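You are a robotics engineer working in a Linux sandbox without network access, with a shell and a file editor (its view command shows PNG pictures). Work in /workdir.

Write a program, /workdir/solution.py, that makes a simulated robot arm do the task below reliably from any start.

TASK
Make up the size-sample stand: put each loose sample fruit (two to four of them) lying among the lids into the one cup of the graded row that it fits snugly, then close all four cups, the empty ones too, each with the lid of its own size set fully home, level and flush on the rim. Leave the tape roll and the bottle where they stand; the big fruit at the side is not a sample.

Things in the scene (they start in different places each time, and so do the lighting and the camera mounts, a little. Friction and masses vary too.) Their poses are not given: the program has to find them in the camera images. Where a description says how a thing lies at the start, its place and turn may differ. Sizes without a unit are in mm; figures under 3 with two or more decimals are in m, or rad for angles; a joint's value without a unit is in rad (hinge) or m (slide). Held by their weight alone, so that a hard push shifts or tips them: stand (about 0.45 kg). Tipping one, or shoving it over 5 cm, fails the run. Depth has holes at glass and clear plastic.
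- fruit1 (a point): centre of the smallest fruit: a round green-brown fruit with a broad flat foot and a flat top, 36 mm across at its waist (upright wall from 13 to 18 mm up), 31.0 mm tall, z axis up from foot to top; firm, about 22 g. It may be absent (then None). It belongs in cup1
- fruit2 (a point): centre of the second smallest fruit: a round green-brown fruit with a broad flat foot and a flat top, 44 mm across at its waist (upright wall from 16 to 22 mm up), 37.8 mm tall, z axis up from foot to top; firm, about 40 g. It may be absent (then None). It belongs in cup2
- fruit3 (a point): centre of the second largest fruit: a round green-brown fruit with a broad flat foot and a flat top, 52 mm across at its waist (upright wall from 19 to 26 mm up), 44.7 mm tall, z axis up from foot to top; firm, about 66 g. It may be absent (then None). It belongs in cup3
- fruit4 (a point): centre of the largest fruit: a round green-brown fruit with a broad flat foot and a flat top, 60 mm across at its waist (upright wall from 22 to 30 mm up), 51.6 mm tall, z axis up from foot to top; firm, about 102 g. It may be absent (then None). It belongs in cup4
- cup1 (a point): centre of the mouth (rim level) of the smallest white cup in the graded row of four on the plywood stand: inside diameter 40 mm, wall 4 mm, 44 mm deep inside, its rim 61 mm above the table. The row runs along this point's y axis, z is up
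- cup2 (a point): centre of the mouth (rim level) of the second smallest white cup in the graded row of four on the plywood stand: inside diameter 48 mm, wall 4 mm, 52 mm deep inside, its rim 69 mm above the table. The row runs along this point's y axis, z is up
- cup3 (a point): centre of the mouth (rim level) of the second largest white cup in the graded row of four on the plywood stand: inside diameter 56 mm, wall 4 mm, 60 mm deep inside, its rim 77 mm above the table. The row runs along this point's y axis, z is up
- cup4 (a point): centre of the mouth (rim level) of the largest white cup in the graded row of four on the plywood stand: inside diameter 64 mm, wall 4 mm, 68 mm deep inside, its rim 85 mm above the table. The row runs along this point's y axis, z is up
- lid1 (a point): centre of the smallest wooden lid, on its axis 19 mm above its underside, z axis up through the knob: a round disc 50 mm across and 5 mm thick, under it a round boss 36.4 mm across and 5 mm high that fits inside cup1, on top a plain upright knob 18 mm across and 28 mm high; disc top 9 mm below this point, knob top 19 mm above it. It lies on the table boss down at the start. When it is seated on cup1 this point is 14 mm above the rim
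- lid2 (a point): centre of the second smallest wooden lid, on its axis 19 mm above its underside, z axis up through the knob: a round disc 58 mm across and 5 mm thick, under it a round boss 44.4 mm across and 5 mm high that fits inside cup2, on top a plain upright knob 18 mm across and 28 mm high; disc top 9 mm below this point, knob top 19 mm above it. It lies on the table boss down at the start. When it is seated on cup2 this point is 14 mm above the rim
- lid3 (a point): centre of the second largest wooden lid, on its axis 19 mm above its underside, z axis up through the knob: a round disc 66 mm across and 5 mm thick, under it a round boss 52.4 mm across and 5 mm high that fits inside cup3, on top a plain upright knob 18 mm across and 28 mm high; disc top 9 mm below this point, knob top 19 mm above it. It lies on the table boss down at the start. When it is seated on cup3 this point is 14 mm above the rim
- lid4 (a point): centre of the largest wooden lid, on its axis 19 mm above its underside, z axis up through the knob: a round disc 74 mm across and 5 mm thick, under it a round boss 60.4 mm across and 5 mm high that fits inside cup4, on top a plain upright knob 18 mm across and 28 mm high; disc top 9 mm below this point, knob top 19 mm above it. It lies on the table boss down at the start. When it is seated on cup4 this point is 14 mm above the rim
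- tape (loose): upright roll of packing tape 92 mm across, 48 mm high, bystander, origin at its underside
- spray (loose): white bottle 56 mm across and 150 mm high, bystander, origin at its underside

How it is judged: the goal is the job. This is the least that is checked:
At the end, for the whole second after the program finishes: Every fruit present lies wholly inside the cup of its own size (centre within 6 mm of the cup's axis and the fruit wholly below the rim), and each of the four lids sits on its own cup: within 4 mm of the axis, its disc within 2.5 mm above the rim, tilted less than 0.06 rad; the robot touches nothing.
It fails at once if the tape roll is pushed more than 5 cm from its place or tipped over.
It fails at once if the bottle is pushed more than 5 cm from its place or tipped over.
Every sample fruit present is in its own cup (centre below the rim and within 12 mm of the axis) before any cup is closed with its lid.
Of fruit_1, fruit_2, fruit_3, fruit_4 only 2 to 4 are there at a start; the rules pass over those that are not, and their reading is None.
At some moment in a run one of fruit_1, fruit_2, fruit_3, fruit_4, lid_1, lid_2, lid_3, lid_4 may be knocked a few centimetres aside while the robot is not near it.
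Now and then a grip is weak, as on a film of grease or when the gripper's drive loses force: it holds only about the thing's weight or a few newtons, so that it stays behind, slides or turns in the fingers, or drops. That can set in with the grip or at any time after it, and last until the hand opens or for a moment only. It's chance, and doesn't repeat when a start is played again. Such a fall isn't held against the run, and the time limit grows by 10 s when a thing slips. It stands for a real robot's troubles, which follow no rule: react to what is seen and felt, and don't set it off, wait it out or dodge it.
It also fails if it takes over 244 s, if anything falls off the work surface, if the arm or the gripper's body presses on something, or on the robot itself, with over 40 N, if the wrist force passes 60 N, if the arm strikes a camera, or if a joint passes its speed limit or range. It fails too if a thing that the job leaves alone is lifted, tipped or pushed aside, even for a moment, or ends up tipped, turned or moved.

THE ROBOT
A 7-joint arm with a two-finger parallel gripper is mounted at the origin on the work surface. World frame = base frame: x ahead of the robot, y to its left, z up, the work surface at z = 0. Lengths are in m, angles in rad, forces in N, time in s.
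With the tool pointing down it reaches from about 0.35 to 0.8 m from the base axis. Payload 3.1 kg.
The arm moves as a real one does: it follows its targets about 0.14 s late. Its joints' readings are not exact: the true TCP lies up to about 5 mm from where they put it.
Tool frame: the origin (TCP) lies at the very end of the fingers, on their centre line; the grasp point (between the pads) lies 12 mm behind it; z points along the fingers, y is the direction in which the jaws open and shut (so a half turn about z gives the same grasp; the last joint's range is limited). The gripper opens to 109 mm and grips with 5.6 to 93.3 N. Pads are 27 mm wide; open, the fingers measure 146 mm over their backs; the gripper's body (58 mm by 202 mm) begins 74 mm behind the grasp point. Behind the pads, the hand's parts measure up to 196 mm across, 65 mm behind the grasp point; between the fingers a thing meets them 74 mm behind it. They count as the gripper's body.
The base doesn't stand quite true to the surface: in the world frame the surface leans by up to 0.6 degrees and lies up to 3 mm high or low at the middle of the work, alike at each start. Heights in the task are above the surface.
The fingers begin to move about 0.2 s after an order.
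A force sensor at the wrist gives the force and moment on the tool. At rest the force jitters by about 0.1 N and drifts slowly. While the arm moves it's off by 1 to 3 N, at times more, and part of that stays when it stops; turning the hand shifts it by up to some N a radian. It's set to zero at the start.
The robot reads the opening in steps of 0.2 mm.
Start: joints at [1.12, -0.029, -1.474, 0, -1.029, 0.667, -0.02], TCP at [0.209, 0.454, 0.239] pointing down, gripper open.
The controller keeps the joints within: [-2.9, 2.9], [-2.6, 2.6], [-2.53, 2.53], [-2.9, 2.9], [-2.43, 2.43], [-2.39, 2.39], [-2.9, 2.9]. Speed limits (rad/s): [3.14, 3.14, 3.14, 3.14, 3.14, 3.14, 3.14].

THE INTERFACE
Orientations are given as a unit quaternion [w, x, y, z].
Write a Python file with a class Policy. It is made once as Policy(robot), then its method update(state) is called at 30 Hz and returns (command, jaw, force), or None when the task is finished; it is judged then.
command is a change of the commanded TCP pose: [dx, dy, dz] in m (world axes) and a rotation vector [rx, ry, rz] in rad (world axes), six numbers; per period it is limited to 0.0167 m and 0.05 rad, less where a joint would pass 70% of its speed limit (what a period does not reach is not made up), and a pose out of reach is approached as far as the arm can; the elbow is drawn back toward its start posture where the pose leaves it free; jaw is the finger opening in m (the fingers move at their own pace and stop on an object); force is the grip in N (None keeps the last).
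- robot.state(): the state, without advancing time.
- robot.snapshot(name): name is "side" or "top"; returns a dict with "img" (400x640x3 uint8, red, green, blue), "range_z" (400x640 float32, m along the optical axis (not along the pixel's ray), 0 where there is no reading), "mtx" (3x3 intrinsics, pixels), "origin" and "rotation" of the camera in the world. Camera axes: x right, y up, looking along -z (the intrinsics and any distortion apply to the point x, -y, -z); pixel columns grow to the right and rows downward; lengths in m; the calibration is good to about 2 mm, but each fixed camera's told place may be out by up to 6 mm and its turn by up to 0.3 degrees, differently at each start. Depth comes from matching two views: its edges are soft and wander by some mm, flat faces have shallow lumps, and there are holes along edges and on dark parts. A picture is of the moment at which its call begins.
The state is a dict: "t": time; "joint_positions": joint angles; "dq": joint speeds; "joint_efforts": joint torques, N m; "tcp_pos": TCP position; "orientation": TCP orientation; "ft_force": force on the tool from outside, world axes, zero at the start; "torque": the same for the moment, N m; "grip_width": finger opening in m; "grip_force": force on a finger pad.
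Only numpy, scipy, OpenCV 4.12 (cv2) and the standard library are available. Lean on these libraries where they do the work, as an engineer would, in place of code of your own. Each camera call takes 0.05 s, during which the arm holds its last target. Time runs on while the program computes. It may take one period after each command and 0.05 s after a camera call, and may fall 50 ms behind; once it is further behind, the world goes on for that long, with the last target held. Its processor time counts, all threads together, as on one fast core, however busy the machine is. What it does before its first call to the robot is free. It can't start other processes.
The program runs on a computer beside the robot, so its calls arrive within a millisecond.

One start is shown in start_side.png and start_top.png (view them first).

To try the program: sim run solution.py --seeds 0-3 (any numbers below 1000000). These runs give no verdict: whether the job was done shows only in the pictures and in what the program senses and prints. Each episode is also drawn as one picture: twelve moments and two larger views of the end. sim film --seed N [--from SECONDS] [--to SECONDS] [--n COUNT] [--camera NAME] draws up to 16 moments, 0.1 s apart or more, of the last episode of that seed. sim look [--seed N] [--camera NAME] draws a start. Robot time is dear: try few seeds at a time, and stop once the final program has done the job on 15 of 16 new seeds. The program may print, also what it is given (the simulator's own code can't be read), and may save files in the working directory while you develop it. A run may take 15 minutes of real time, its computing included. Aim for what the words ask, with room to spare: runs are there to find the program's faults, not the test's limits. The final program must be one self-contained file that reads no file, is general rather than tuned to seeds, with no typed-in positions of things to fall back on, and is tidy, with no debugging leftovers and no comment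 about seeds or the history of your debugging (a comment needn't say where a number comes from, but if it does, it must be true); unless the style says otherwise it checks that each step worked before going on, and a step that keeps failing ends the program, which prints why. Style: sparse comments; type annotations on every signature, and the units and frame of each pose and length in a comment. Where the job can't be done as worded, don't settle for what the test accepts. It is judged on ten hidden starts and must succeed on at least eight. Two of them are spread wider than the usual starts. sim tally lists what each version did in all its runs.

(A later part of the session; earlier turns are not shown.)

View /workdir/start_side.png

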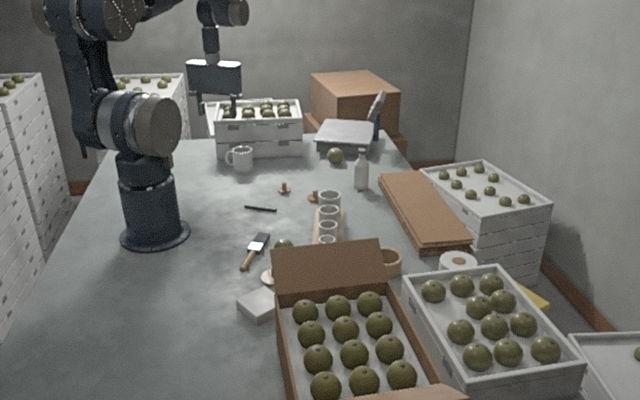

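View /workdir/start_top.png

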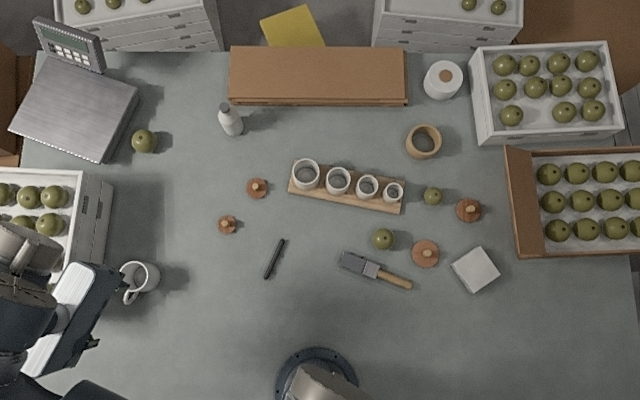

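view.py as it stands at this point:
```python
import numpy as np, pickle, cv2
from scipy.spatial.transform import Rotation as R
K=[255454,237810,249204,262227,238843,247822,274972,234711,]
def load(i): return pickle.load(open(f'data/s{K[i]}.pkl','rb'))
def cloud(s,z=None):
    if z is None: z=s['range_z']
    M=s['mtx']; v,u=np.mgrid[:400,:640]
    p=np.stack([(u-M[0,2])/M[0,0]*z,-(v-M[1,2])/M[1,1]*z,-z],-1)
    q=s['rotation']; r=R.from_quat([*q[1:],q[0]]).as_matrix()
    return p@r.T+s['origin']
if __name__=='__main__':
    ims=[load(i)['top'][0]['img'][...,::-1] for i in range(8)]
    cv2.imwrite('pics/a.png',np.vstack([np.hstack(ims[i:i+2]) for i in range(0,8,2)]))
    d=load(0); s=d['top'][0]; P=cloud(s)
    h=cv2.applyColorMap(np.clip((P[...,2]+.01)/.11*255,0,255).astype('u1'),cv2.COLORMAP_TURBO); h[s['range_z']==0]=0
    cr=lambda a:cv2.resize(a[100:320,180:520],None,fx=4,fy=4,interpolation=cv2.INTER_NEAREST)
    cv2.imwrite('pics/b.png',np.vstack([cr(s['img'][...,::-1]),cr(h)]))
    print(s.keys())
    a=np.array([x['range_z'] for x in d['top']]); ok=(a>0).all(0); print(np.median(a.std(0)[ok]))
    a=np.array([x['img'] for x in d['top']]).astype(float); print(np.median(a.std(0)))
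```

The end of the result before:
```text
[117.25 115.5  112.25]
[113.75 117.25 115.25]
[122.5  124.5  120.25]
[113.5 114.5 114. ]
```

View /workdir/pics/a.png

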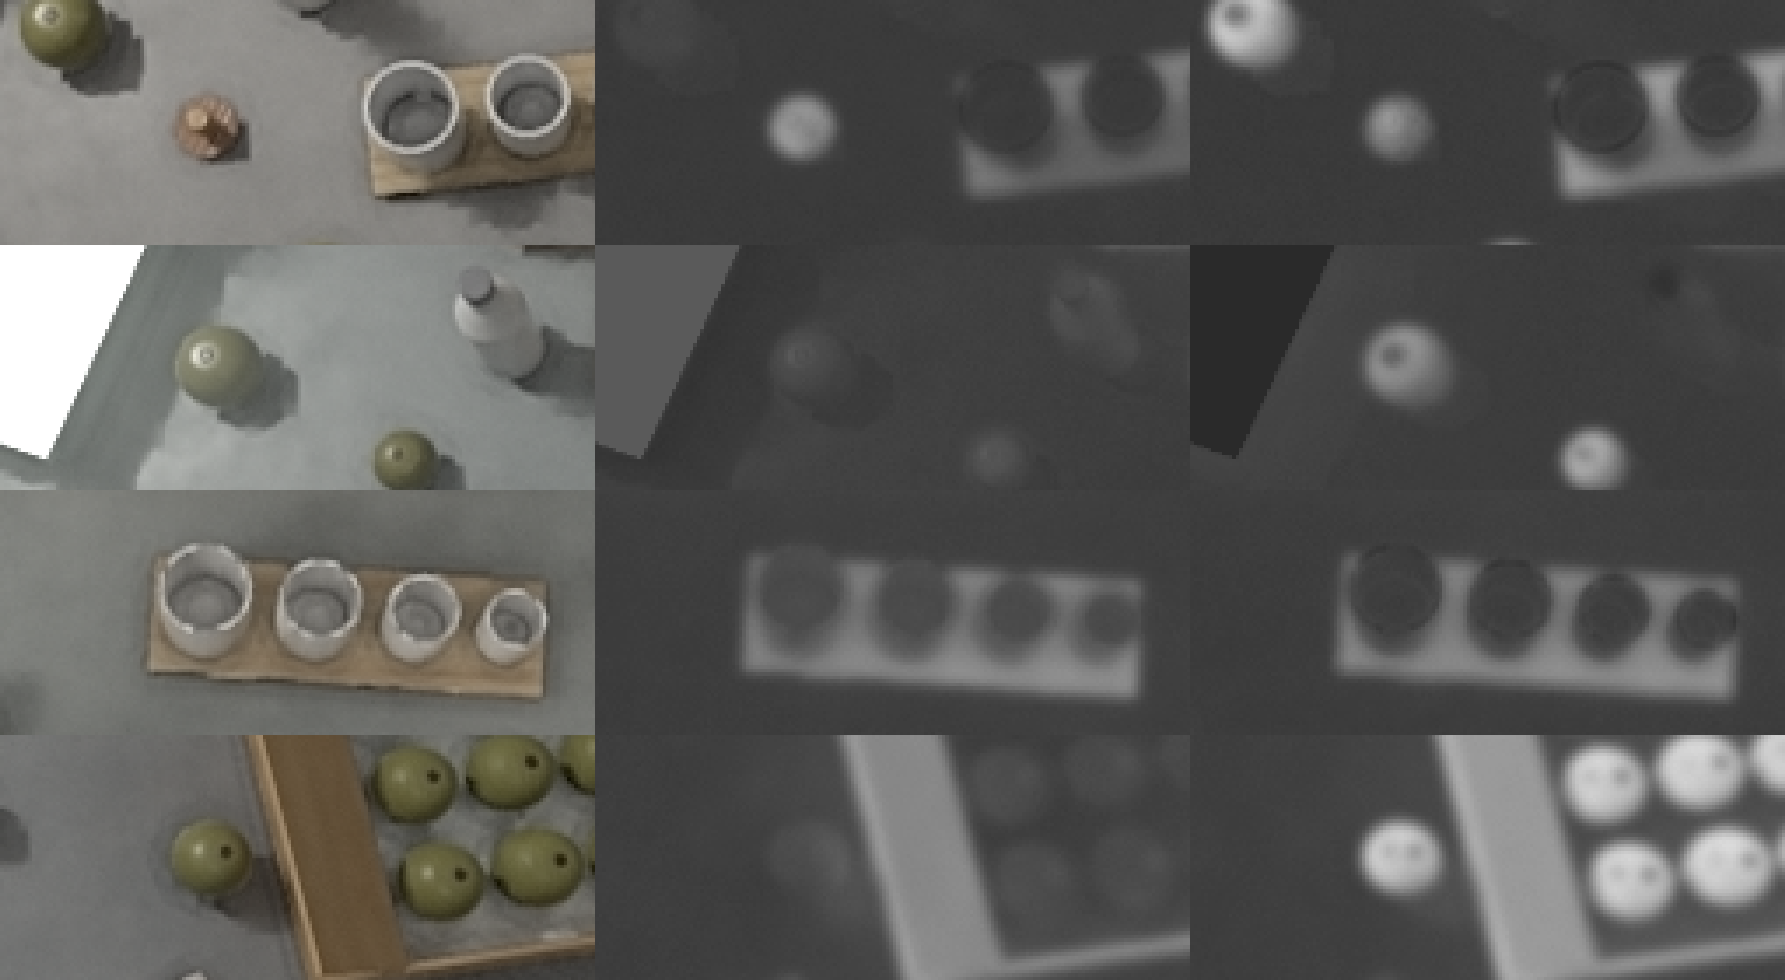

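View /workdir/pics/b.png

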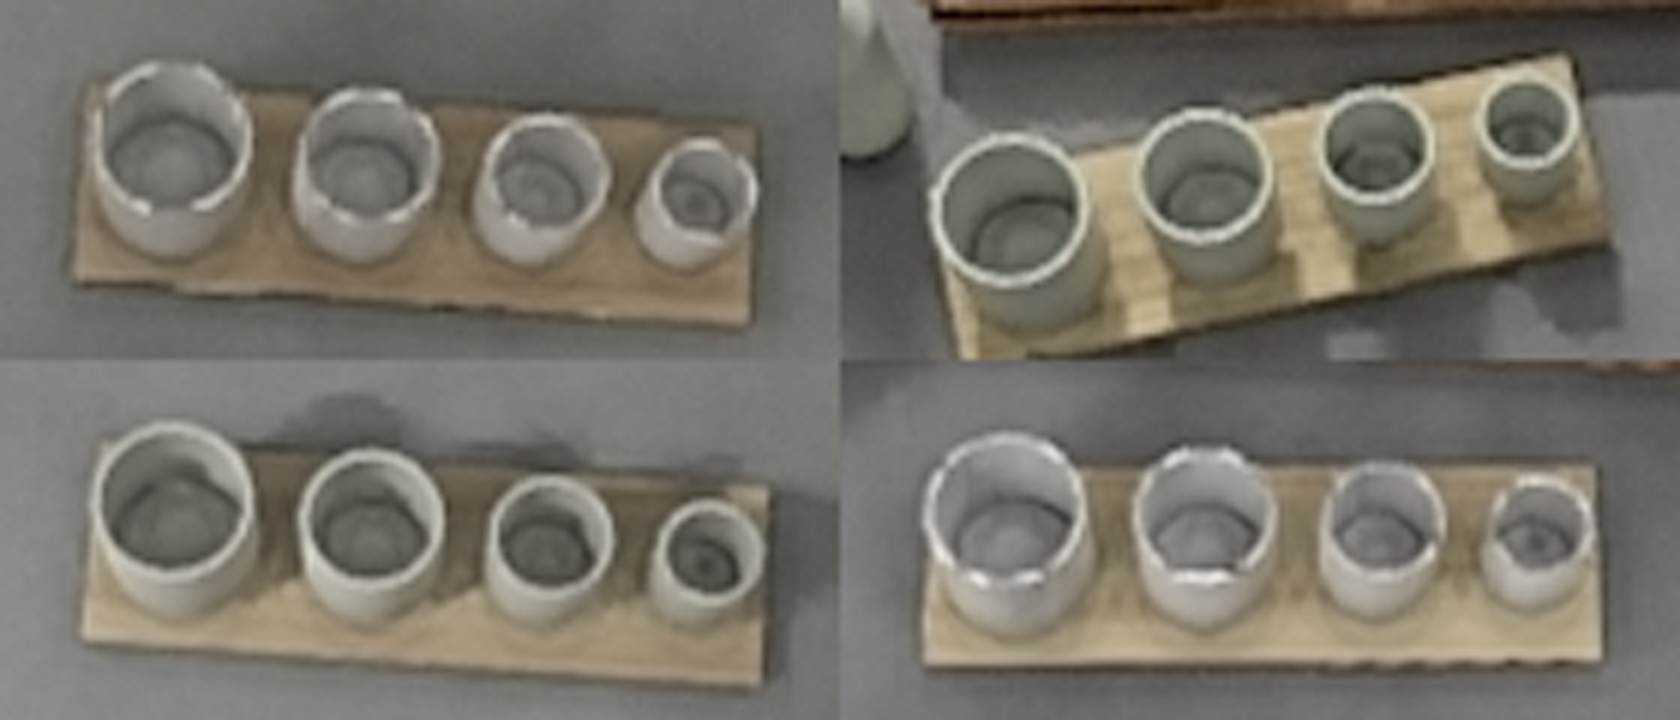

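```bash
cd /workdir; cat > head.py <<'E'
"""Fill the four graded cups with their sample fruits, then close each with its own lid.

Lengths are in m, angles in rad, forces in N, times in s.
Base frame: the robot's world frame, as its joint readings give it.
Scene frame: x and y of the world as the top camera tells them, z above the work surface.
Tool frame: origin at the fingertips, z along the fingers, y the way the jaws open.
Sizes are numbered 0 (smallest) to 3.
"""
from __future__ import annotations

import itertools
from collections.abc import Callable, Generator
from dataclasses import dataclass
from typing import Any

import cv2
import numpy as np
from scipy import ndimage, optimize
from scipy.spatial.transform import Rotation

Array = np.ndarray
Steps = Generator[Array, None, Any]  # yields one TCP command per control period

# The things, in m; heights are above the surface on which each stands.
SIZES = range(4)
FRUIT_WIDTH = np.array([0.036, 0.044, 0.052, 0.060])
FRUIT_HEIGHT = np.array([0.0310, 0.0378, 0.0447, 0.0516])
WAIST_LOW = np.array([0.013, 0.016, 0.019, 0.022])
CUP_BORE = np.array([0.040, 0.048, 0.056, 0.064])
CUP_WALL = 0.004
RIM_HEIGHT = np.array([0.061, 0.069, 0.077, 0.085])
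LID_WIDTH = np.array([0.050, 0.058, 0.066, 0.074])
BOSS_HEIGHT = 0.005
DISC_TOP = 0.010
KNOB_WIDTH = 0.018
KNOB_TOP = 0.038

REACH = (0.25, 0.82)  # m from the base axis
UP = np.array([0.0, 0.0, 1.0])


class Failure(Exception):
    """A step that cannot be completed."""


E
cat > vision.py <<'E'
@dataclass
class Thing:
    size: int
    foot: Array  # centre of its underside, m, scene frame
    width: float  # as seen, m


def ring(count: int) -> Array:
    """Unit vectors spread evenly round the z axis."""
    angle = np.linspace(0, 2 * np.pi, count, endpoint=False)
    return np.c_[np.cos(angle), np.sin(angle), np.zeros(count)]


def to_rotation(wxyz: Array) -> Rotation:
    return Rotation.from_quat(np.roll(wxyz, -1))


class Camera:
    """The top camera, levelled on the work surface."""

    def __init__(self, shot: dict) -> None:
        self.mtx = shot["mtx"]
        self.origin = np.array(shot["origin"], float)  # m, scene frame once levelled
        self.axes = to_rotation(shot["rotation"]).as_matrix() @ np.diag([1.0, -1.0, -1.0])
        rows, cols = np.indices(shot["range_z"].shape)
        self.surface = self._fit_surface(self.origin + self.ray(cols, rows) * shot["range_z"][..., None])
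        shear = np.eye(3)
        shear[2, :2] = -self.surface[:2]
        self.origin = shear @ self.origin - self.surface[2] * UP
        self.axes = shear @ self.axes
        self.rays = self.ray(cols, rows).astype(np.float32)

    @staticmethod
    def _fit_surface(points: Array) -> Array:
        """(a, b, c) of the surface z = a x + b y + c, from points in m in the camera's told world."""
        points = points[::2, ::2].reshape(-1, 3)
        points = points[(np.abs(points[:, 2]) < 0.025) & (np.hypot(*points[:, :2].T) < 0.7)]
        design = np.c_[points[:, :2], np.ones(len(points))]
        keep = np.ones(len(points), bool)
        for band in (0.008, 0.005, 0.004, 0.004):
            plane = np.linalg.lstsq(design[keep], points[keep, 2], rcond=None)[0]
            keep = np.abs(design @ plane - points[:, 2]) < band
        return plane

    def ray(self, col: Array, row: Array) -> Array:
        """Scene-frame direction of a pixel, per m of depth."""
        return np.stack([col, row, np.ones_like(col)], -1) @ (self.axes @ np.linalg.inv(self.mtx)).T

    def at_height(self, ray: Array, height: float) -> Array:
        """Scene-frame point (m) where a ray is `height` m above the surface."""
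        return self.origin + ray * (height - self.origin[2]) / ray[2]

    def sample(self, image: Array, points: Array) -> Array:
        """Image values at a 2-D array of scene-frame points (m)."""
        pixels = (points - self.origin) @ (self.mtx @ np.linalg.inv(self.axes)).T
        pixels = (pixels[..., :2] / pixels[..., 2:]).astype(np.float32)
        return cv2.remap(image, pixels, None, cv2.INTER_CUBIC)


class View:
    """A few top pictures averaged, and what can be found in them."""

    def __init__(self, camera: Camera, shots: list[dict]) -> None:
        self.camera = camera
        depths = np.array([shot["range_z"] for shot in shots])
        readings = (depths > 0).sum(0)
        self.valid = readings > 0
        depth = (depths.sum(0) / np.maximum(readings, 1)).astype(np.float32)
        self.points = camera.rays * depth[..., None] + camera.origin.astype(np.float32)  # m, scene frame
        self.height = cv2.medianBlur(np.where(self.valid, self.points[..., 2], 0), 3)
        radius = np.hypot(self.points[..., 0], self.points[..., 1])
        self.in_reach = self.valid & (radius > REACH[0]) & (radius < REACH[1])

        rgb = np.mean([shot["img"] for shot in shots], 0, dtype=np.float32)
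        table = np.median(rgb[self.in_reach & (np.abs(self.height) < 0.003)][::7], 0)
        red, green, blue = cv2.split(rgb / table)
        self.grey = 0.3 * red + 0.59 * green + 0.11 * blue
        self.orange = red - green
        self.olive = green - blue - 1.2 * np.maximum(self.orange, 0)

        solid = self.valid & (self.height > 0.006) & (self.height < 0.23) & (radius < 1.0)
        self.obstacles = self.points[solid]

    def _blobs(self, mask: Array, top: float) -> list[tuple[Array, float, float]]:
        """Centre ray, width (m) and peak height (m) of each patch of a mask that stays below `top`."""
        mask = cv2.morphologyEx(mask.astype(np.uint8), cv2.MORPH_OPEN, np.ones((3, 3), np.uint8))
        labels, _ = ndimage.label(mask)
        found = []
        for label, box in enumerate(ndimage.find_objects(labels), 1):
            patch = ndimage.binary_fill_holes(labels[box] == label)
            if not 40 < patch.sum() < 1200 or self.in_reach[box][patch].mean() < 0.5:
                continue
            peak = float(np.percentile(self.height[box][patch], 96))
            if peak < top:
                inside = ndimage.distance_transform_edt(np.pad(patch, 1))[1:-1, 1:-1]
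                ray = self.camera.rays[box][inside > 0.7 * inside.max()].mean(0)
                pixel = self.camera.origin[2] / -ray[2] / self.camera.mtx[0, 0]
                found.append((ray, 2 * inside.max() * pixel, peak))
        return found

    def _fit_circle(self, image: Array, centre: Array, radius: float, spokes: Array, span: float,
                    score: Callable[[Array], Array]) -> tuple[Array, float, float]:
        """Circle through the best-scoring point of each spoke, sought within `span` of `radius`.

        Gives its centre (m, scene frame), its radius (m) and the share of spokes that agree.
        """
        steps = radius + np.arange(-span - 0.002, span + 0.002, 0.0002)
        profiles = self.camera.sample(image, centre + spokes[:, None] * steps[:, None])
        edge = steps[10:-10][score(profiles)[:, 10:-10].argmax(1)]
        plane = spokes[[0, len(spokes) // 4]]
        marks = edge[:, None] * spokes @ plane.T
        fit = optimize.least_squares(lambda c: np.hypot(*(marks - c[:2]).T) - c[2], [0, 0, np.median(edge)],
                                     loss="cauchy", f_scale=0.0007, x_scale=0.001, ftol=1e-4)
        return centre + fit.x[:2] @ plane, float(fit.x[2]), float(np.mean(np.abs(fit.fun) < 0.0015))

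    def _outline(self, colour: Array, centre: Array, radius: float, spokes: Array) -> tuple[Array, float, float]:
        """Round outline, first from the blurred colour edge and then from the sharp brightness edge."""
        def slope(profiles: Array) -> Array:
            return ndimage.gaussian_filter1d(profiles, 4, order=1, mode="nearest")

        for span in (0.010, 0.006):
            centre, radius, _ = self._fit_circle(colour, centre, radius, spokes, span, lambda p: -slope(p))
        coarse = centre, radius
        centre, radius, share = self._fit_circle(self.grey, centre, radius, spokes, 0.003, lambda p: np.abs(slope(p)))
        self.dbg = (centre - coarse[0]) * 1e3, (radius - coarse[1]) * 2e3
        return centre, radius, share

    def fruits(self) -> list[Thing]:
        """Sample fruits that lie loose."""
        found = []
        for ray, width, peak in self._blobs(self.olive > 0.13 * self.grey, 0.075):
            facing = Rotation.align_vectors([-ray], [UP])[0]
            centre, radius, share = self._outline(self.olive, self.camera.at_height(ray, peak / 2), width / 2,
                                                  facing.apply(ring(64)))
            size = int(np.abs(FRUIT_WIDTH - 2 * radius).argmin())
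            centre = self.camera.at_height(centre - self.camera.origin, FRUIT_HEIGHT[size] / 2)
            print('  F', size, centre.round(3), round(width*1e3), round(radius*2e3,1), round(share,2), round(peak*1e3), self.dbg[0].round(1), round(self.dbg[1],1))
        return found

    def lids(self) -> list[Thing]:
        found = []
        for ray, width, peak in self._blobs(self.orange > 0.17 * self.grey, 0.05):
            centre, radius, share = self._outline(self.orange, self.camera.at_height(ray, 0.0075), width / 2, ring(64))
            size = int(np.abs(LID_WIDTH - 2 * radius).argmin())
            print('  L', size, centre.round(3), round(width*1e3), round(radius*2e3,1), round(share,2), round(peak*1e3), self.dbg[0].round(1), round(self.dbg[1],1))
        return found

    def rim(self, size: int, guess: Array) -> Array | None:
        """Centre of a cup's mouth (m, scene frame) near a guess, or None if no open rim shows there."""
        def ridge(profiles: Array) -> Array:
            return -ndimage.gaussian_filter1d(profiles - profiles.mean(1, keepdims=True), 6, order=2, mode="nearest")

        radius = (CUP_BORE[size] + CUP_WALL) / 2
        for span in (0.005, 0.003):
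            guess, seen, share = self._fit_circle(self.grey, guess, radius, ring(96), span, ridge)
        print('  R', size, round((seen-radius)*1e3,2), round(share,2))
        return guess if share > 0.6 and abs(seen - radius) < 0.0015 else None

    def _rim_candidates(self, size: int) -> list[tuple[float, Array]]:
        """Strength and centre (m, scene frame) of the best bright, raised rings of a cup's size."""
        cell = 0.002
        x, y = np.meshgrid(np.arange(REACH[0], REACH[1], cell), np.arange(-0.55, 0.55, cell), indexing="ij")
        grid = np.dstack([x, y, np.full_like(x, RIM_HEIGHT[size])])
        grey = self.camera.sample(self.grey, grid)
        raised = np.abs(self.camera.sample(cv2.dilate(self.height, np.ones((5, 5))), grid) - RIM_HEIGHT[size]) < 0.025
        ridge = np.clip(grey - cv2.GaussianBlur(grey, None, 2), -0.1, 0.1) * raised
        offsets = np.arange(-22, 23) * cell
        kernel = np.exp(-((np.hypot(*np.meshgrid(offsets, offsets)) - (CUP_BORE[size] + CUP_WALL) / 2) / cell) ** 2)
        response = cv2.filter2D(ridge, -1, kernel / kernel.sum())
        peaks = response == cv2.dilate(response, np.ones((15, 15)))
        best = np.argsort(-response[peaks])[:6]
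        return list(zip(response[peaks][best], grid[peaks][best]))

    def cups(self) -> Array:
        """Centres of the four mouths (m, scene frame): the strongest graded row of rims."""
        best, row = 0.0, None
        for choice in itertools.product(*(self._rim_candidates(size) for size in SIZES)):
            strength = sum(c[0] for c in choice)
            if strength <= best:
                continue
            centres = np.array([c[1] for c in choice])
            gaps = np.diff(centres[:, :2], axis=0)
            lengths = np.hypot(*gaps.T)
            if np.all((lengths > 0.05) & (lengths < 0.13)) and np.ptp(gaps / lengths[:, None], axis=0).max() < 0.12:
                best, row = strength, centres
        rims = [None] if row is None else [self.rim(size, row[size]) for size in SIZES]
        if any(rim is None for rim in rims):
            raise Failure("the row of cups was not found")
        return np.array(rims)


E
cat > t1.py <<'E'
import time
exec(open('head.py').read()+open('vision.py').read())
from view import load
np.set_printoptions(suppress=True,linewidth=150)
for i in range(24):
    d=load(i); t=time.process_time(); c=Camera(d['top'][0]); v=View(c,d['top'][:3]); print('seed',i); t1=time.process_time()
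    v.fruits(); v.lids(); t2=time.process_time()
    r=v.cups(); g=np.diff(r[:,:2],axis=0); a=r[3,:2]-r[0,:2]; a/=np.hypot(*a)
    print('  C',r[3].round(3),(np.hypot(*g.T)*1e3).round(1),((r[1:3,:2]-r[0,:2])@[a[1],-a[0]]*1e3).round(1),np.round([t1-t,t2-t1,time.process_time()-t2],2))
E
python3 t1.py > o.txt; grep '  F' o.txt | sort -k2,2 -s; grep '  L' o.txt | sort -k2,2 -s;  grep '  C' o.txt; grep '  R' o.txt | sort -k4 | head
```

```text
  F 0 [ 0.46  -0.295  0.016] 33 32.2 0.59 31 [ 1.7  1.7 -0.1] -1.4
  F 0 [ 0.68  -0.022  0.016] 18 17.2 0.8 44 [-0.1 -0.8 -0. ] 1.7
  F 0 [0.655 0.015 0.016] 17 36.1 0.53 25 [ 2.5 -1.4  0.9] -0.2
  F 0 [0.637 0.093 0.016] 21 29.1 0.58 24 [0.5 1.6 0.3] -3.3
  F 0 [ 0.478 -0.473  0.016] 34 35.9 0.67 30 [-0.8 -0.6  0.1] 4.2
  F 0 [ 0.463 -0.168  0.016] 34 30.5 0.73 29 [-0.5  2.3 -0.5] -2.1
  F 0 [ 0.364 -0.261  0.016] 33 34.9 0.5 30 [ 0.1 -0.3  0.1] 2.2
  F 0 [0.384 0.234 0.016] 28 35.2 0.78 29 [-0.2 -0.1 -0. ] 2.5
  F 0 [0.509 0.4   0.016] 33 34.7 0.88 26 [-1.1 -1.  -0.6] 2.9
  F 0 [0.406 0.265 0.016] 24 35.2 0.73 30 [-0.4 -1.1 -0.3] 1.9
  F 0 [ 0.499 -0.258  0.016] 33 26.6 0.62 30 [ 0.2 -1.2  0.3] -3.6
  F 0 [0.603 0.386 0.016] 26 33.6 0.81 29 [-1.1 -1.  -0.6] 2.5
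  F 0 [0.481 0.088 0.016] 30 35.4 0.58 27 [ 0.5 -1.1  0. ] 3.0
  F 0 [ 0.417 -0.375  0.016] 42 39.2 0.66 38 [ 1.9  2.2 -0.5] 0.4
  F 0 [0.518 0.272 0.016] 23 34.7 0.84 30 [-1.4 -1.1 -0.5] 2.0
  F 0 [0.452 0.076 0.016] 32 35.4 0.62 31 [-0.  -1.2 -0.1] 2.8
  F 0 [0.677 0.468 0.016] 17 26.0 0.61 57 [-1.7 -1.1 -1. ] -0.5
  F 0 [ 0.378 -0.295  0.016] 22 36.2 0.7 28 [-0.4 -0.6  0.1] 1.1
  F 0 [0.555 0.27  0.016] 24 35.3 0.84 30 [-0.9 -1.  -0.5] 2.0
  F 0 [ 0.408 -0.207  0.016] 33 33.1 0.5 29 [ 0.7 -0.5  0.2] 1.0
  F 0 [ 0.458 -0.047  0.016] 25 36.3 0.72 28 [ 0.2 -0.9  0.1] 2.8
  F 0 [ 0.517 -0.262  0.016] 34 28.3 0.52 29 [ 0.2  0.3 -0. ] -5.3
  F 0 [0.403 0.164 0.016] 33 34.3 0.58 32 [-0.5 -1.  -0.2] 4.3
  F 0 [ 0.554 -0.454  0.016] 34 32.2 0.64 28 [ 2.8 -0.4  0.8] -0.5
  F 0 [ 0.531 -0.28   0.016] 43 38.3 0.69 38 [-0.3  2.2 -0.6] -1.9
  F 0 [0.478 0.126 0.016] 35 31.0 0.73 31 [-2.1  0.8 -0.4] -1.6
  F 1 [0.575 0.439 0.019] 30 43.3 0.72 37 [-1.1  0.1 -0.3] 3.3
  F 1 [ 0.483 -0.28   0.019] 45 42.8 0.72 37 [-0.7 -0.1 -0.1] 2.9
  F 1 [ 0.535 -0.166  0.019] 43 42.4 0.64 36 [-0.6  0.2 -0.2] 3.7
  F 1 [ 0.509 -0.421  0.019] 41 43.2 0.77 39 [-0.4 -0.2  0. ] 2.4
  F 1 [0.455 0.301 0.019] 35 41.8 0.86 38 [-1.6 -1.2 -0.6] 1.8
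  F 1 [0.531 0.287 0.019] 39 43.5 0.84 35 [-0.9  0.4 -0.1] 2.1
  F 1 [0.631 0.264 0.019] 40 40.6 0.72 37 [-0.6 -3.3 -0.9] 2.4
  F 1 [ 0.536 -0.015  0.019] 43 42.7 0.8 39 [-0.3  1.2 -0.1] 2.9
  F 1 [0.547 0.315 0.019] 29 42.7 0.88 36 [-0.7 -1.4 -0.5] 2.2
  F 1 [0.499 0.183 0.019] 31 41.7 0.86 40 [-0.9 -1.1 -0.3] 0.5
  F 1 [ 0.514 -0.366  0.019] 43 41.9 0.5 39 [-2.2 -0.2 -0.4] 1.3
  F 1 [0.383 0.188 0.019] 28 42.5 0.8 40 [-0.6 -0.9 -0.2] 1.7
  F 1 [0.539 0.033 0.019] 28 43.2 0.84 36 [ 1.1 -0.5  0.3] 3.7
  F 1 [0.41  0.344 0.019] 30 40.7 0.86 37 [ 0.4 -1.  -0.2] 1.8
  F 1 [ 0.552 -0.238  0.019] 40 43.0 0.77 40 [-0.5  0.9 -0.3] 3.2
  F 1 [ 0.632 -0.276  0.019] 40 42.8 0.73 36 [-0.7  0.6 -0.3] 3.6
  F 1 [ 0.514 -0.067  0.019] 50 45.8 0.56 45 [ 0.7  1.7 -0. ] -0.2
  F 1 [0.551 0.108 0.019] 31 41.8 0.97 36 [ 0.3 -0.7  0. ] 1.0
  F 2 [0.48  0.416 0.022] 40 52.0 0.88 43 [-0.2  0.3  0.1] 4.7
  F 2 [0.472 0.463 0.022] 51 51.9 0.66 45 [ 0.3 -0.   0. ] 4.9
  F 2 [0.549 0.33  0.022] 49 49.1 0.89 44 [-0.2 -1.9 -0.5] 2.1
  F 2 [0.445 0.361 0.022] 39 50.9 0.81 43 [0.6 0.8 0.3] 1.8
  F 2 [ 0.513 -0.281  0.022] 50 50.6 0.81 44 [-0.5  0.4 -0.2] 2.9
  F 2 [ 0.374 -0.255  0.022] 49 50.7 0.92 44 [-0.5  0.2 -0.1] 0.7
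  F 2 [0.424 0.373 0.022] 56 54.3 0.75 50 [-0.2 -1.8 -0.6] 3.6
  F 2 [ 0.478 -0.391  0.022] 52 50.1 0.61 44 [ 0.1 -1.   0.4] 3.4
  F 2 [ 0.457 -0.465  0.022] 50 50.2 0.83 44 [-0.  -0.6  0.3] 3.1
  F 2 [0.535 0.079 0.022] 49 49.1 0.66 47 [-1.  -1.9 -0.3] 1.7
  F 2 [0.358 0.431 0.022] 33 51.7 0.88 46 [-0.4 -0.1 -0.1] 4.4
  F 2 [ 0.401 -0.288  0.022] 50 50.2 0.78 44 [ 0.6  0.7 -0.1] 1.5
  F 2 [ 0.497 -0.437  0.022] 48 50.9 0.67 44 [-0.1  0.4 -0.2] 1.8
  F 2 [0.592 0.328 0.022] 33 50.7 0.91 43 [-0.9 -1.1 -0.5] 2.1
  F 2 [0.444 0.244 0.022] 55 56.0 0.92 49 [-0.7 -1.9 -0.5] 1.8
  F 2 [ 0.432 -0.169  0.022] 51 49.5 0.75 44 [-1.3 -0.5 -0.1] 2.6
  F 2 [0.441 0.392 0.022] 30 50.0 0.77 44 [-1.3 -1.  -0.5] 2.2
  F 2 [ 0.464 -0.289  0.022] 45 50.4 0.77 46 [-0.8 -0.1 -0.1] 1.8
  F 2 [0.435 0.121 0.022] 47 48.9 0.72 45 [ 0.  -1.6 -0.1] 1.4
  F 2 [ 0.416 -0.422  0.022] 51 49.1 0.62 45 [1.1 0.3 0. ] 1.8
  F 2 [ 0.432 -0.035  0.022] 49 50.8 0.67 43 [0.4 0.3 0. ] 2.9
  F 2 [0.519 0.448 0.022] 51 51.3 0.72 43 [-0.1 -0.6 -0.2] 4.3
  F 2 [0.469 0.249 0.022] 48 49.4 0.92 45 [-0.7 -1.5 -0.4] 2.0
  F 3 [0.656 0.475 0.026] 66 66.4 0.77 59 [0.5 0.7 0.5] 3.1
  F 3 [ 0.419 -0.389  0.026] 55 57.7 0.83 50 [-0.5 -0.2 -0. ] 1.8
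  F 3 [0.678 0.47  0.026] 66 66.5 0.66 60 [-1.1 -0.7 -0.7] 2.5
  F 3 [0.506 0.014 0.026] 58 58.2 0.69 48 [-0.3 -0.6 -0.1] 4.1
  F 3 [0.684 0.439 0.026] 66 65.7 0.78 61 [ 0.4 -2.1 -0.5] 1.0
  F 3 [0.47  0.112 0.026] 56 59.2 0.81 50 [0.6 0.2 0.1] 3.4
  F 3 [0.661 0.456 0.026] 64 65.6 0.89 55 [-0.5  0.2 -0.1] 2.0
  F 3 [ 0.51  -0.359  0.026] 56 58.2 0.8 51 [ 0.2 -0.1  0.1] 3.5
  F 3 [0.693 0.46  0.026] 51 66.7 0.7 58 [0.2 0.7 0.4] 3.8
  F 3 [ 0.477 -0.321  0.026] 56 58.4 0.86 53 [ 0.2  0.6 -0.1] 3.2
  F 3 [0.626 0.447 0.026] 45 65.2 0.86 58 [-1.1 -0.7 -0.6] 2.1
  F 3 [ 0.449 -0.474  0.026] 57 57.4 0.77 50 [ 0.4 -0.1  0.1] 3.4
  F 3 [0.689 0.454 0.026] 64 65.3 0.91 59 [-1.1  0.6 -0.2] 3.3
  F 3 [0.514 0.207 0.026] 55 58.2 0.88 51 [-0.2 -0.3 -0.1] 2.5
  F 3 [0.682 0.473 0.026] 66 66.0 0.78 59 [ 0.3 -0.4 -0.1] 1.3
  F 3 [0.488 0.431 0.026] 59 58.3 0.83 53 [-0.2  0.9  0.3] 4.0
  F 3 [ 0.645 -0.321  0.026] 57 57.6 0.75 49 [-1.1 -0.1 -0.3] 2.1
  F 3 [0.623 0.435 0.026] 63 64.5 0.77 58 [-0.1 -1.2 -0.5] 2.8
  F 3 [0.666 0.446 0.026] 43 65.1 0.84 59 [0.3 1.5 0.7] 2.1
  F 3 [0.653 0.432 0.026] 46 65.1 0.78 59 [-0.9 -0.9 -0.6] 2.2
  F 3 [0.477 0.443 0.026] 43 56.8 0.91 53 [-1.4 -1.2 -0.7] 1.3
  F 3 [0.568 0.03  0.026] 52 57.5 0.75 51 [-0.9 -1.  -0.2] 1.5
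  F 3 [0.643 0.46  0.026] 64 65.8 0.81 59 [-0.2 -0.4 -0.2] 0.4
  F 3 [ 0.548 -0.093  0.026] 49 57.6 0.72 52 [-1.  -0.8 -0.2] 2.1
  F 3 [0.693 0.426 0.026] 39 64.9 0.64 57 [0.8 0.9 0.6] 3.9
  F 3 [0.486 0.38  0.026] 33 57.9 0.94 51 [-0.2 -0.4 -0.2] 1.7
  F 3 [0.622 0.441 0.026] 62 64.7 0.78 60 [-1.1 -0.3 -0.4] 2.3
  F 3 [0.444 0.22  0.026] 54 56.5 0.89 50 [-0.4 -1.4 -0.3] 1.8
  F 3 [0.658 0.443 0.026] 52 66.0 0.77 57 [0.2 0.6 0.3] 2.7
  F 3 [0.549 0.416 0.026] 42 56.9 0.88 52 [-1.1 -1.2 -0.7] 2.3
  F 3 [0.692 0.453 0.026] 62 66.9 0.88 57 [-0.7 -1.1 -0.7] 2.6
  F 3 [0.536 0.467 0.026] 29 56.3 0.78 52 [0.  1.2 0.5] 3.1
  F 3 [0.666 0.486 0.026] 69 68.7 0.84 59 [ 0.2 -1.  -0.3] 3.0
  F 3 [0.655 0.466 0.026] 60 66.2 0.92 60 [-0.5 -1.3 -0.6] 2.3
  F 3 [0.42  0.172 0.026] 54 57.3 0.84 52 [-0.7 -0.8 -0.2] 2.3
  F 3 [0.678 0.458 0.026] 67 66.2 0.8 59 [-0.3  0.7  0.2] 2.4
  F 3 [ 0.527 -0.112  0.026] 60 58.7 0.88 51 [-0.7  0.6 -0.2] 3.7
  F 3 [0.632 0.448 0.026] 63 65.5 0.95 60 [-0.2 -1.3 -0.5] 1.5
  L 0 [ 0.757 -0.332  0.008] 26 31.3 0.62 39 [-1.6 -1.4  0. ] -2.5
  L 0 [ 0.689 -0.282  0.008] 16 33.1 0.47 39 [0.5 1.4 0. ] 2.0
  L 0 [0.562 0.1   0.008] 50 48.1 0.58 30 [ 0.1 -0.3  0. ] -0.9
  L 0 [ 0.292 -0.167  0.008] 27 20.6 0.48 19 [1.2 0.7 0. ] -1.7
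  L 0 [ 0.727 -0.285  0.008] 24 32.6 0.56 40 [-2.5 -0.9  0. ] -0.4
  L 0 [0.371 0.279 0.008] 45 49.2 0.89 28 [-0.2  0.4  0. ] -0.4
  L 0 [ 0.753 -0.28   0.008] 24 29.6 0.52 41 [-0.9 -0.7  0. ] -0.5
  L 0 [ 0.564 -0.426  0.008] 29 49.3 0.72 23 [ 0.8 -0.7  0. ] 0.7
  L 0 [ 0.299 -0.186  0.008] 15 17.9 0.52 18 [-0.   0.4  0. ] -5.3
  L 0 [ 0.757 -0.32   0.008] 23 30.4 0.5 39 [-1.1 -0.1  0. ] -0.3
  L 0 [0.473 0.11  0.008] 45 51.4 0.53 29 [-1.1 -1.   0. ] 2.8
  L 0 [ 0.294 -0.185  0.008] 11 25.0 0.53 19 [-0.  -1.9  0. ] -1.0
  L 0 [ 0.695 -0.309  0.008] 24 31.4 0.62 40 [-1.8 -0.1  0. ] -0.0
  L 0 [ 0.426 -0.009  0.008] 47 49.7 0.83 26 [0.9 0.2 0. ] 1.0
  L 0 [ 0.352 -0.124  0.008] 25 23.4 0.75 20 [1.2 1.9 0. ] -2.0
  L 0 [ 0.747 -0.246  0.008] 24 34.3 0.53 39 [-2.   0.4  0. ] 1.7
  L 0 [0.619 0.318 0.008] 24 45.2 0.67 28 [ 0.3 -0.7  0. ] -1.4
  L 0 [ 0.658 -0.404  0.008] 16 32.9 0.5 39 [-1.3  1.2  0. ] -2.0
  L 0 [ 0.49  -0.461  0.008] 47 48.6 0.56 30 [-0.4 -0.3  0. ] -0.5
  L 0 [ 0.285 -0.215  0.008] 12 22.2 0.58 19 [0.2 1.3 0. ] 0.2
  L 0 [ 0.714 -0.295  0.008] 21 30.1 0.7 39 [-1.8 -0.   0. ] -2.5
  L 0 [0.511 0.323 0.007] 28 50.3 0.56 24 [-0.3  2.3  0. ] 1.7
  L 0 [ 0.287 -0.212  0.008] 22 18.4 0.62 18 [-0.2 -0.2  0. ] -5.3
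  L 0 [ 0.748 -0.325  0.008] 24 31.4 0.72 39 [-0.7 -0.5  0. ] 1.6
  L 0 [0.535 0.082 0.008] 45 47.5 0.62 32 [ 0.3 -1.   0. ] -1.4
  L 0 [ 0.247 -0.23   0.008] 19 23.0 0.7 18 [-1.9 -0.8  0. ] -2.2
  L 0 [ 0.748 -0.181  0.008] 21 34.3 0.64 38 [-2.4 -0.9  0. ] 0.8
  L 0 [ 0.513 -0.045  0.008] 44 51.8 0.61 30 [1.9 0.5 0. ] 2.2
  L 0 [ 0.303 -0.15   0.008] 20 21.1 0.53 17 [-1.   0.5  0. ] -3.2
  L 0 [ 0.464 -0.1    0.008] 45 49.4 0.61 31 [0.2 0.2 0. ] 0.4
  L 0 [ 0.357 -0.234  0.008] 11 20.8 0.55 18 [-0.8 -0.7  0. ] -3.6
  L 0 [ 0.724 -0.369  0.008] 25 23.6 0.58 42 [-1.  -0.7  0. ] -4.2
  L 0 [ 0.662 -0.306  0.008] 16 31.1 0.67 41 [-2.1  1.7  0. ] 0.6
  L 0 [ 0.409 -0.169  0.008] 48 50.8 0.58 28 [0.7 0.9 0. ] 2.1
  L 0 [ 0.291 -0.159  0.008] 17 19.3 0.56 19 [-1.4  0.1  0. ] -2.7
  L 0 [ 0.743 -0.247  0.008] 23 8.0 0.64 38 [1.6 0.6 0. ] -0.2
  L 0 [ 0.515 -0.025  0.008] 50 50.1 0.58 29 [-0.6 -1.9  0. ] 1.6
  L 0 [ 0.275 -0.141  0.008] 21 21.3 0.48 18 [-1.1 -0.7  0. ] -0.8
  L 0 [ 0.74  -0.259  0.008] 21 28.8 0.7 39 [-1.4 -0.9  0. ] 0.2
  L 0 [ 0.647 -0.052  0.008] 29 23.5 0.61 24 [-1.3  1.3  0. ] -2.2
  L 0 [0.437 0.012 0.008] 45 52.1 0.67 30 [1.6 0.2 0. ] 3.0
  L 0 [ 0.295 -0.204  0.008] 15 18.0 0.62 19 [-0.8 -0.1  0. ] -4.3
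  L 0 [ 0.698 -0.308  0.008] 21 31.8 0.61 36 [-1.6  2.3  0. ] -0.4
  L 0 [0.565 0.341 0.008] 20 46.8 0.48 26 [-0.1  0.7  0. ] 1.4
  L 0 [ 0.7   -0.262  0.008] 18 29.0 0.59 41 [-1.   0.2  0. ] -1.5
  L 0 [0.474 0.024 0.008] 44 48.1 0.95 29 [ 0.4 -0.1  0. ] -0.2
  L 0 [ 0.709 -0.289  0.008] 23 27.7 0.61 41 [-1.4 -0.3  0. ] -2.9
  L 0 [0.618 0.044 0.008] 26 38.8 0.53 17 [ 1.  -2.2  0. ] 0.8
  L 0 [ 0.613 -0.038  0.008] 23 36.8 0.69 18 [1.5 0.5 0. ] -0.6
  L 0 [ 0.621 -0.114  0.008] 18 30.0 0.66 24 [-0.6 -0.5  0. ] 4.3
  L 0 [ 0.446 -0.156  0.008] 50 50.7 0.64 29 [ 1.4 -1.3  0. ] 1.2
  L 0 [ 0.366 -0.2    0.008] 22 18.9 0.77 19 [ 0.5 -1.2  0. ] -2.2
  L 0 [ 0.717 -0.277  0.008] 16 29.8 0.64 40 [-2.2 -0.5  0. ] -1.6
  L 0 [ 0.349 -0.283  0.008] 20 48.1 0.52 21 [-0.  2.  0.] 2.5
  L 0 [ 0.73  -0.295  0.008] 23 28.2 0.48 38 [-1.4  0.9  0. ] -0.1
  L 0 [0.409 0.207 0.008] 48 48.6 0.98 27 [-0.2 -0.4  0. ] -0.4
  L 0 [ 0.74  -0.383  0.008] 23 32.1 0.58 39 [-1.8 -0.7  0. ] -2.0
  L 0 [ 0.677 -0.328  0.008] 13 29.1 0.5 41 [-1.   0.4  0. ] -2.5
  L 0 [0.527 0.294 0.008] 44 50.7 0.64 28 [1.6 1.3 0. ] 2.0
  L 0 [ 0.302 -0.151  0.008] 22 18.2 0.67 21 [-0.9  0.6  0. ] -1.6
  L 0 [ 0.729 -0.325  0.008] 18 28.1 0.59 44 [-2.9 -0.6  0. ] 0.0
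  L 0 [0.788 0.204 0.008] 12 28.4 0.62 35 [-0.2  0.8  0. ] 0.8
  L 0 [0.533 0.427 0.008] 24 47.7 0.5 28 [-2.2 -0.5  0. ] 0.1
  L 0 [ 0.734 -0.329  0.008] 17 28.6 0.55 40 [-1.2 -0.9  0. ] -3.9
  L 0 [ 0.47  -0.419  0.008] 50 49.8 0.55 32 [ 0.  -0.2  0. ] 0.0
  L 0 [ 0.331 -0.157  0.008] 16 17.1 0.56 19 [-0.5 -0.2  0. ] -4.6
  L 0 [ 0.716 -0.3    0.008] 21 34.0 0.5 39 [-2.8  0.6  0. ] -0.4
  L 0 [ 0.615 -0.374  0.008] 30 49.2 0.7 30 [ 0.5 -1.2  0. ] -0.9
  L 0 [ 0.75  -0.302  0.008] 18 28.7 0.62 41 [-1.4 -0.2  0. ] -3.3
  L 1 [0.48  0.111 0.008] 55 59.1 0.62 30 [1.7 0.2 0. ] 1.8
  L 1 [0.503 0.318 0.008] 56 60.2 0.78 30 [1.2 1.4 0. ] 2.2
  L 1 [ 0.476 -0.257  0.008] 56 57.6 0.88 31 [-0.   0.3  0. ] -0.7
  L 1 [ 0.457 -0.165  0.008] 53 58.4 0.64 24 [1.6 0.4 0. ] 1.8
  L 1 [ 0.443 -0.108  0.008] 55 57.3 0.84 28 [ 0.2 -0.   0. ] -0.1
  L 1 [0.54  0.008 0.008] 51 59.5 0.72 30 [ 1.9 -0.3  0. ] 2.2
  L 1 [ 0.494 -0.214  0.008] 55 57.4 0.56 27 [-0.7  0.2  0. ] 0.8
  L 1 [0.463 0.29  0.008] 55 60.5 0.73 32 [0.7 1.3 0. ] 3.0
  L 1 [ 0.426 -0.311  0.008] 55 57.2 0.78 29 [ 0.4 -0.4  0. ] -0.8
  L 1 [ 0.616 -0.286  0.008] 56 59.5 0.73 32 [1.9 0.1 0. ] 1.9
  L 1 [0.503 0.155 0.008] 56 60.6 0.66 28 [-0.1  0.7  0. ] 4.1
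  L 1 [0.442 0.289 0.008] 58 60.0 0.7 28 [1.  1.2 0. ] 2.8
  L 1 [ 0.523 -0.193  0.008] 53 60.0 0.7 26 [1.1 1.  0. ] 3.4
  L 1 [ 0.363 -0.223  0.008] 54 60.6 0.66 31 [-1.3  0.   0. ] 2.9
  L 1 [ 0.444 -0.412  0.008] 55 59.0 0.81 32 [ 1.5 -1.7  0. ] 1.3
  L 1 [ 0.541 -0.417  0.008] 58 60.0 0.75 31 [ 0.8 -1.5  0. ] 2.6
  L 1 [0.577 0.271 0.008] 54 54.9 0.67 30 [-1.1 -1.4  0. ] -2.0
  L 1 [0.49  0.372 0.008] 50 56.4 0.95 30 [-0.4 -0.2  0. ] -0.8
  L 1 [0.464 0.334 0.008] 50 57.6 0.55 33 [-0.1  1.9  0. ] -1.0
  L 1 [0.556 0.318 0.008] 48 60.2 0.72 33 [1.4 1.1 0. ] 2.4
  L 1 [ 0.349 -0.313  0.008] 57 57.0 0.89 34 [-0.  -0.1  0. ] -1.1
  L 1 [ 0.494 -0.123  0.008] 47 54.7 0.73 30 [0.1 0.1 0. ] 5.2
  L 1 [ 0.473 -0.016  0.008] 53 58.7 0.67 28 [1.8 0.  0. ] 1.8
  L 2 [0.494 0.006 0.008] 66 67.3 0.67 29 [1.3 1.1 0. ] 1.8
  L 2 [ 0.507 -0.386  0.008] 64 65.5 0.67 28 [ 0.6 -0.8  0. ] -0.5
  L 2 [0.447 0.009 0.008] 65 65.8 1.0 25 [0.2 0.2 0. ] -0.0
  L 2 [0.402 0.187 0.008] 60 67.7 0.69 27 [-0.5  1.3  0. ] 2.8
  L 2 [ 0.484 -0.21   0.008] 66 68.0 0.53 29 [1.5 0.6 0. ] 2.2
  L 2 [ 0.397 -0.203  0.008] 63 65.0 0.81 24 [ 0.8 -0.5  0. ] -0.1
  L 2 [ 0.413 -0.167  0.008] 62 65.2 0.61 31 [-1.7 -1.3  0. ] 0.5
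  L 2 [ 0.549 -0.193  0.008] 53 62.6 0.56 31 [-0. -0.  0.] 4.8
  L 2 [0.467 0.182 0.008] 63 67.3 0.62 24 [1.5 0.8 0. ] 2.3
  L 2 [0.503 0.382 0.008] 61 68.6 0.73 28 [1.5 1.7 0. ] 2.0
  L 2 [0.427 0.181 0.008] 62 67.8 0.7 29 [0.2 2.1 0. ] 2.3
  L 2 [0.426 0.058 0.008] 66 67.8 0.77 26 [1.6 0.3 0. ] 2.7
  L 2 [0.538 0.415 0.007] 56 67.6 0.81 30 [1.1 1.  0. ] 2.9
  L 2 [0.392 0.308 0.008] 67 67.6 0.7 29 [1.2 0.8 0. ] 2.9
  L 2 [0.483 0.412 0.008] 58 66.3 0.69 29 [-0.2  1.   0. ] 1.1
  L 2 [ 0.501 -0.248  0.008] 50 62.7 0.89 29 [-0.1  0.1  0. ] 5.3
  L 2 [ 0.45  -0.247  0.008] 65 64.7 0.94 26 [ 0.3 -0.   0. ] -0.1
  L 2 [0.551 0.008 0.008] 63 65.1 0.98 26 [ 0. -0.  0.] -0.1
  L 2 [ 0.525 -0.394  0.008] 56 69.1 0.66 26 [0.9 1.6 0. ] 2.3
  L 2 [0.386 0.312 0.008] 59 67.9 0.66 25 [-1.1  1.8  0. ] 1.8
  L 2 [0.348 0.252 0.008] 65 65.5 0.8 30 [-0.2  0.3  0. ] -0.9
  L 2 [0.354 0.331 0.008] 62 65.6 0.67 24 [0.6 0.2 0. ] -0.1
  L 3 [ 0.425 -0.127  0.008] 73 75.4 0.75 23 [ 1.8 -0.2  0. ] 2.0
  L 3 [0.559 0.397 0.008] 72 73.1 0.83 26 [1.  0.1 0. ] -1.5
  L 3 [0.389 0.179 0.008] 72 73.2 0.72 27 [0.5 0.2 0. ] -0.5
  L 3 [0.375 0.357 0.008] 72 75.4 0.78 27 [-0.3  1.7  0. ] 2.7
  L 3 [0.514 0.261 0.008] 71 75.8 0.7 26 [0.9 1.4 0. ] 2.6
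  L 3 [0.503 0.2   0.008] 70 75.2 0.72 23 [1.3 0.2 0. ] 2.6
  L 3 [0.506 0.456 0.008] 70 71.9 0.97 26 [-0.1 -0.3  0. ] -1.1
  L 3 [ 0.503 -0.051  0.008] 70 72.3 0.58 27 [-0.6 -0.1  0. ] -0.9
  L 3 [ 0.367 -0.304  0.008] 63 71.0 0.56 27 [-0.   0.2  0. ] 5.1
  L 3 [ 0.401 -0.15   0.008] 72 75.0 0.67 28 [1.4 0.5 0. ] 1.1
  L 3 [0.454 0.186 0.008] 69 75.3 0.72 27 [-0.2  1.7  0. ] 2.1
  L 3 [0.579 0.326 0.008] 69 75.2 0.8 26 [1.4 0.9 0. ] 2.3
  L 3 [ 0.506 -0.415  0.008] 66 70.4 0.62 27 [-0.1 -0.   0. ] 5.3
  L 3 [0.449 0.403 0.008] 73 72.6 0.84 29 [ 0.2 -0.5  0. ] 0.1
  L 3 [ 0.55  -0.296  0.008] 73 72.8 0.58 27 [ 0.1 -1.6  0. ] -0.1
  L 3 [ 0.534 -0.317  0.008] 62 70.8 0.66 28 [0.1 0.3 0. ] 5.0
  L 3 [ 0.4   -0.382  0.008] 72 77.3 0.73 28 [0.  0.1 0. ] 5.3
  L 3 [ 0.434 -0.442  0.008] 63 70.8 0.8 29 [0.1 0.2 0. ] 5.2
  L 3 [0.322 0.341 0.008] 65 75.5 0.67 25 [1.  2.1 0. ] 1.5
  L 3 [ 0.563 -0.4    0.008] 72 72.8 0.77 27 [-0.1 -0.3  0. ] -0.4
  L 3 [ 0.422 -0.001  0.008] 74 73.1 0.92 23 [ 0.1 -0.4  0. ] 0.4
  L 3 [ 0.451 -0.076  0.008] 64 73.3 0.72 27 [0.8 0.7 0. ] 0.6
  L 3 [0.448 0.315 0.008] 68 72.8 0.97 27 [ 0.1 -0.3  0. ] -0.3
  L 3 [ 0.497 -0.351  0.008] 73 73.4 0.61 23 [ 0.4 -0.5  0. ] -0.3
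  L 3 [ 0.402 -0.294  0.008] 63 73.3 0.64 31 [-0.6  0.2  0. ] -0.3
  L 3 [ 0.409 -0.168  0.008] 71 73.4 0.77 25 [-0.1 -0.1  0. ] -0.1
  L 3 [0.395 0.356 0.008] 71 73.2 0.98 26 [0.4 0.2 0. ] -1.1
  L 3 [ 0.521 -0.422  0.008] 71 75.9 0.7 26 [1.8 0.3 0. ] 2.3
  C [ 0.617 -0.013  0.085] [72.2 80.  87.9] [0.1 0.2] [0.13 0.19 0.33]
  C [0.652 0.214 0.085] [72.  80.  88.1] [0.2 0.2] [0.09 0.16 0.32]
  C [0.617 0.05  0.085] [72.3 80.2 88.5] [ 0.2 -0. ] [0.06 0.13 0.32]
  C [0.637 0.053 0.085] [72.1 80.1 88. ] [0. 0.] [0.06 0.12 0.33]
  C [0.661 0.141 0.085] [72.2 80.2 88. ] [0.2 0.1] [0.09 0.23 0.33]
  C [0.678 0.191 0.085] [71.8 79.9 87.8] [-0.1 -0. ] [0.06 0.11 0.5 ]
  C [0.623 0.015 0.085] [71.8 79.9 87.5] [-0.   0.3] [0.1  0.15 0.32]
  C [0.671 0.118 0.085] [72.1 79.8 88.3] [0.1 0.2] [0.06 0.15 0.33]
  C [0.645 0.277 0.085] [72.  80.1 88.1] [0.1 0.1] [0.18 0.22 0.47]
  C [0.676 0.177 0.085] [72.2 80.3 87.9] [0.1 0. ] [0.1  0.22 0.5 ]
  C [0.67  0.196 0.085] [71.5 79.7 87.4] [-0.1  0.1] [0.1  0.19 0.34]
  C [0.645 0.027 0.085] [72.  79.9 88.2] [-0.1  0. ] [0.05 0.13 0.35]
  C [0.663 0.115 0.085] [71.8 79.8 87.8] [0.1 0.1] [0.09 0.16 0.31]
  C [0.701 0.126 0.085] [72. 80. 88.] [0.1 0. ] [0.15 0.11 0.32]
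  C [0.569 0.173 0.085] [72.  80.1 87.8] [0.2 0.2] [0.1  0.21 0.48]
  C [0.669 0.231 0.085] [71.5 79.5 87.3] [0.2 0.1] [0.11 0.12 0.47]
  C [0.65  0.091 0.085] [72.2 80.2 88.1] [0.  0.1] [0.1  0.34 0.34]
  C [0.604 0.125 0.085] [71.8 79.9 87.9] [0.1 0.1] [0.06 0.11 0.33]
  C [0.616 0.155 0.085] [71.6 79.9 87.5] [0. 0.] [0.07 0.2  0.48]
  C [0.673 0.062 0.085] [71.7 79.9 87.5] [0.2 0. ] [0.11 0.25 0.52]
  C [0.627 0.043 0.085] [72.2 80.  88. ] [0.2 0.1] [0.08 0.12 0.34]
  C [0.589 0.046 0.085] [72.3 80.1 88.3] [0.1 0.1] [0.06 0.11 0.37]
  C [0.66  0.137 0.085] [71.8 80.5 88. ] [0.2 0.4] [0.11 0.21 0.43]
  C [0.651 0.057 0.085] [72.1 80.  88.1] [0.2 0.3] [0.06 0.09 0.32]
  R 0 -0.16 0.91
  R 2 -0.4 0.92
  R 0 0.13 0.93
  R 2 -0.1 0.93
  R 3 -0.56 0.93
  R 0 -0.53 0.96
  R 1 -0.05 0.96
  R 1 -0.07 0.96
  R 1 -0.47 0.97
  R 0 -0.34 0.98
```

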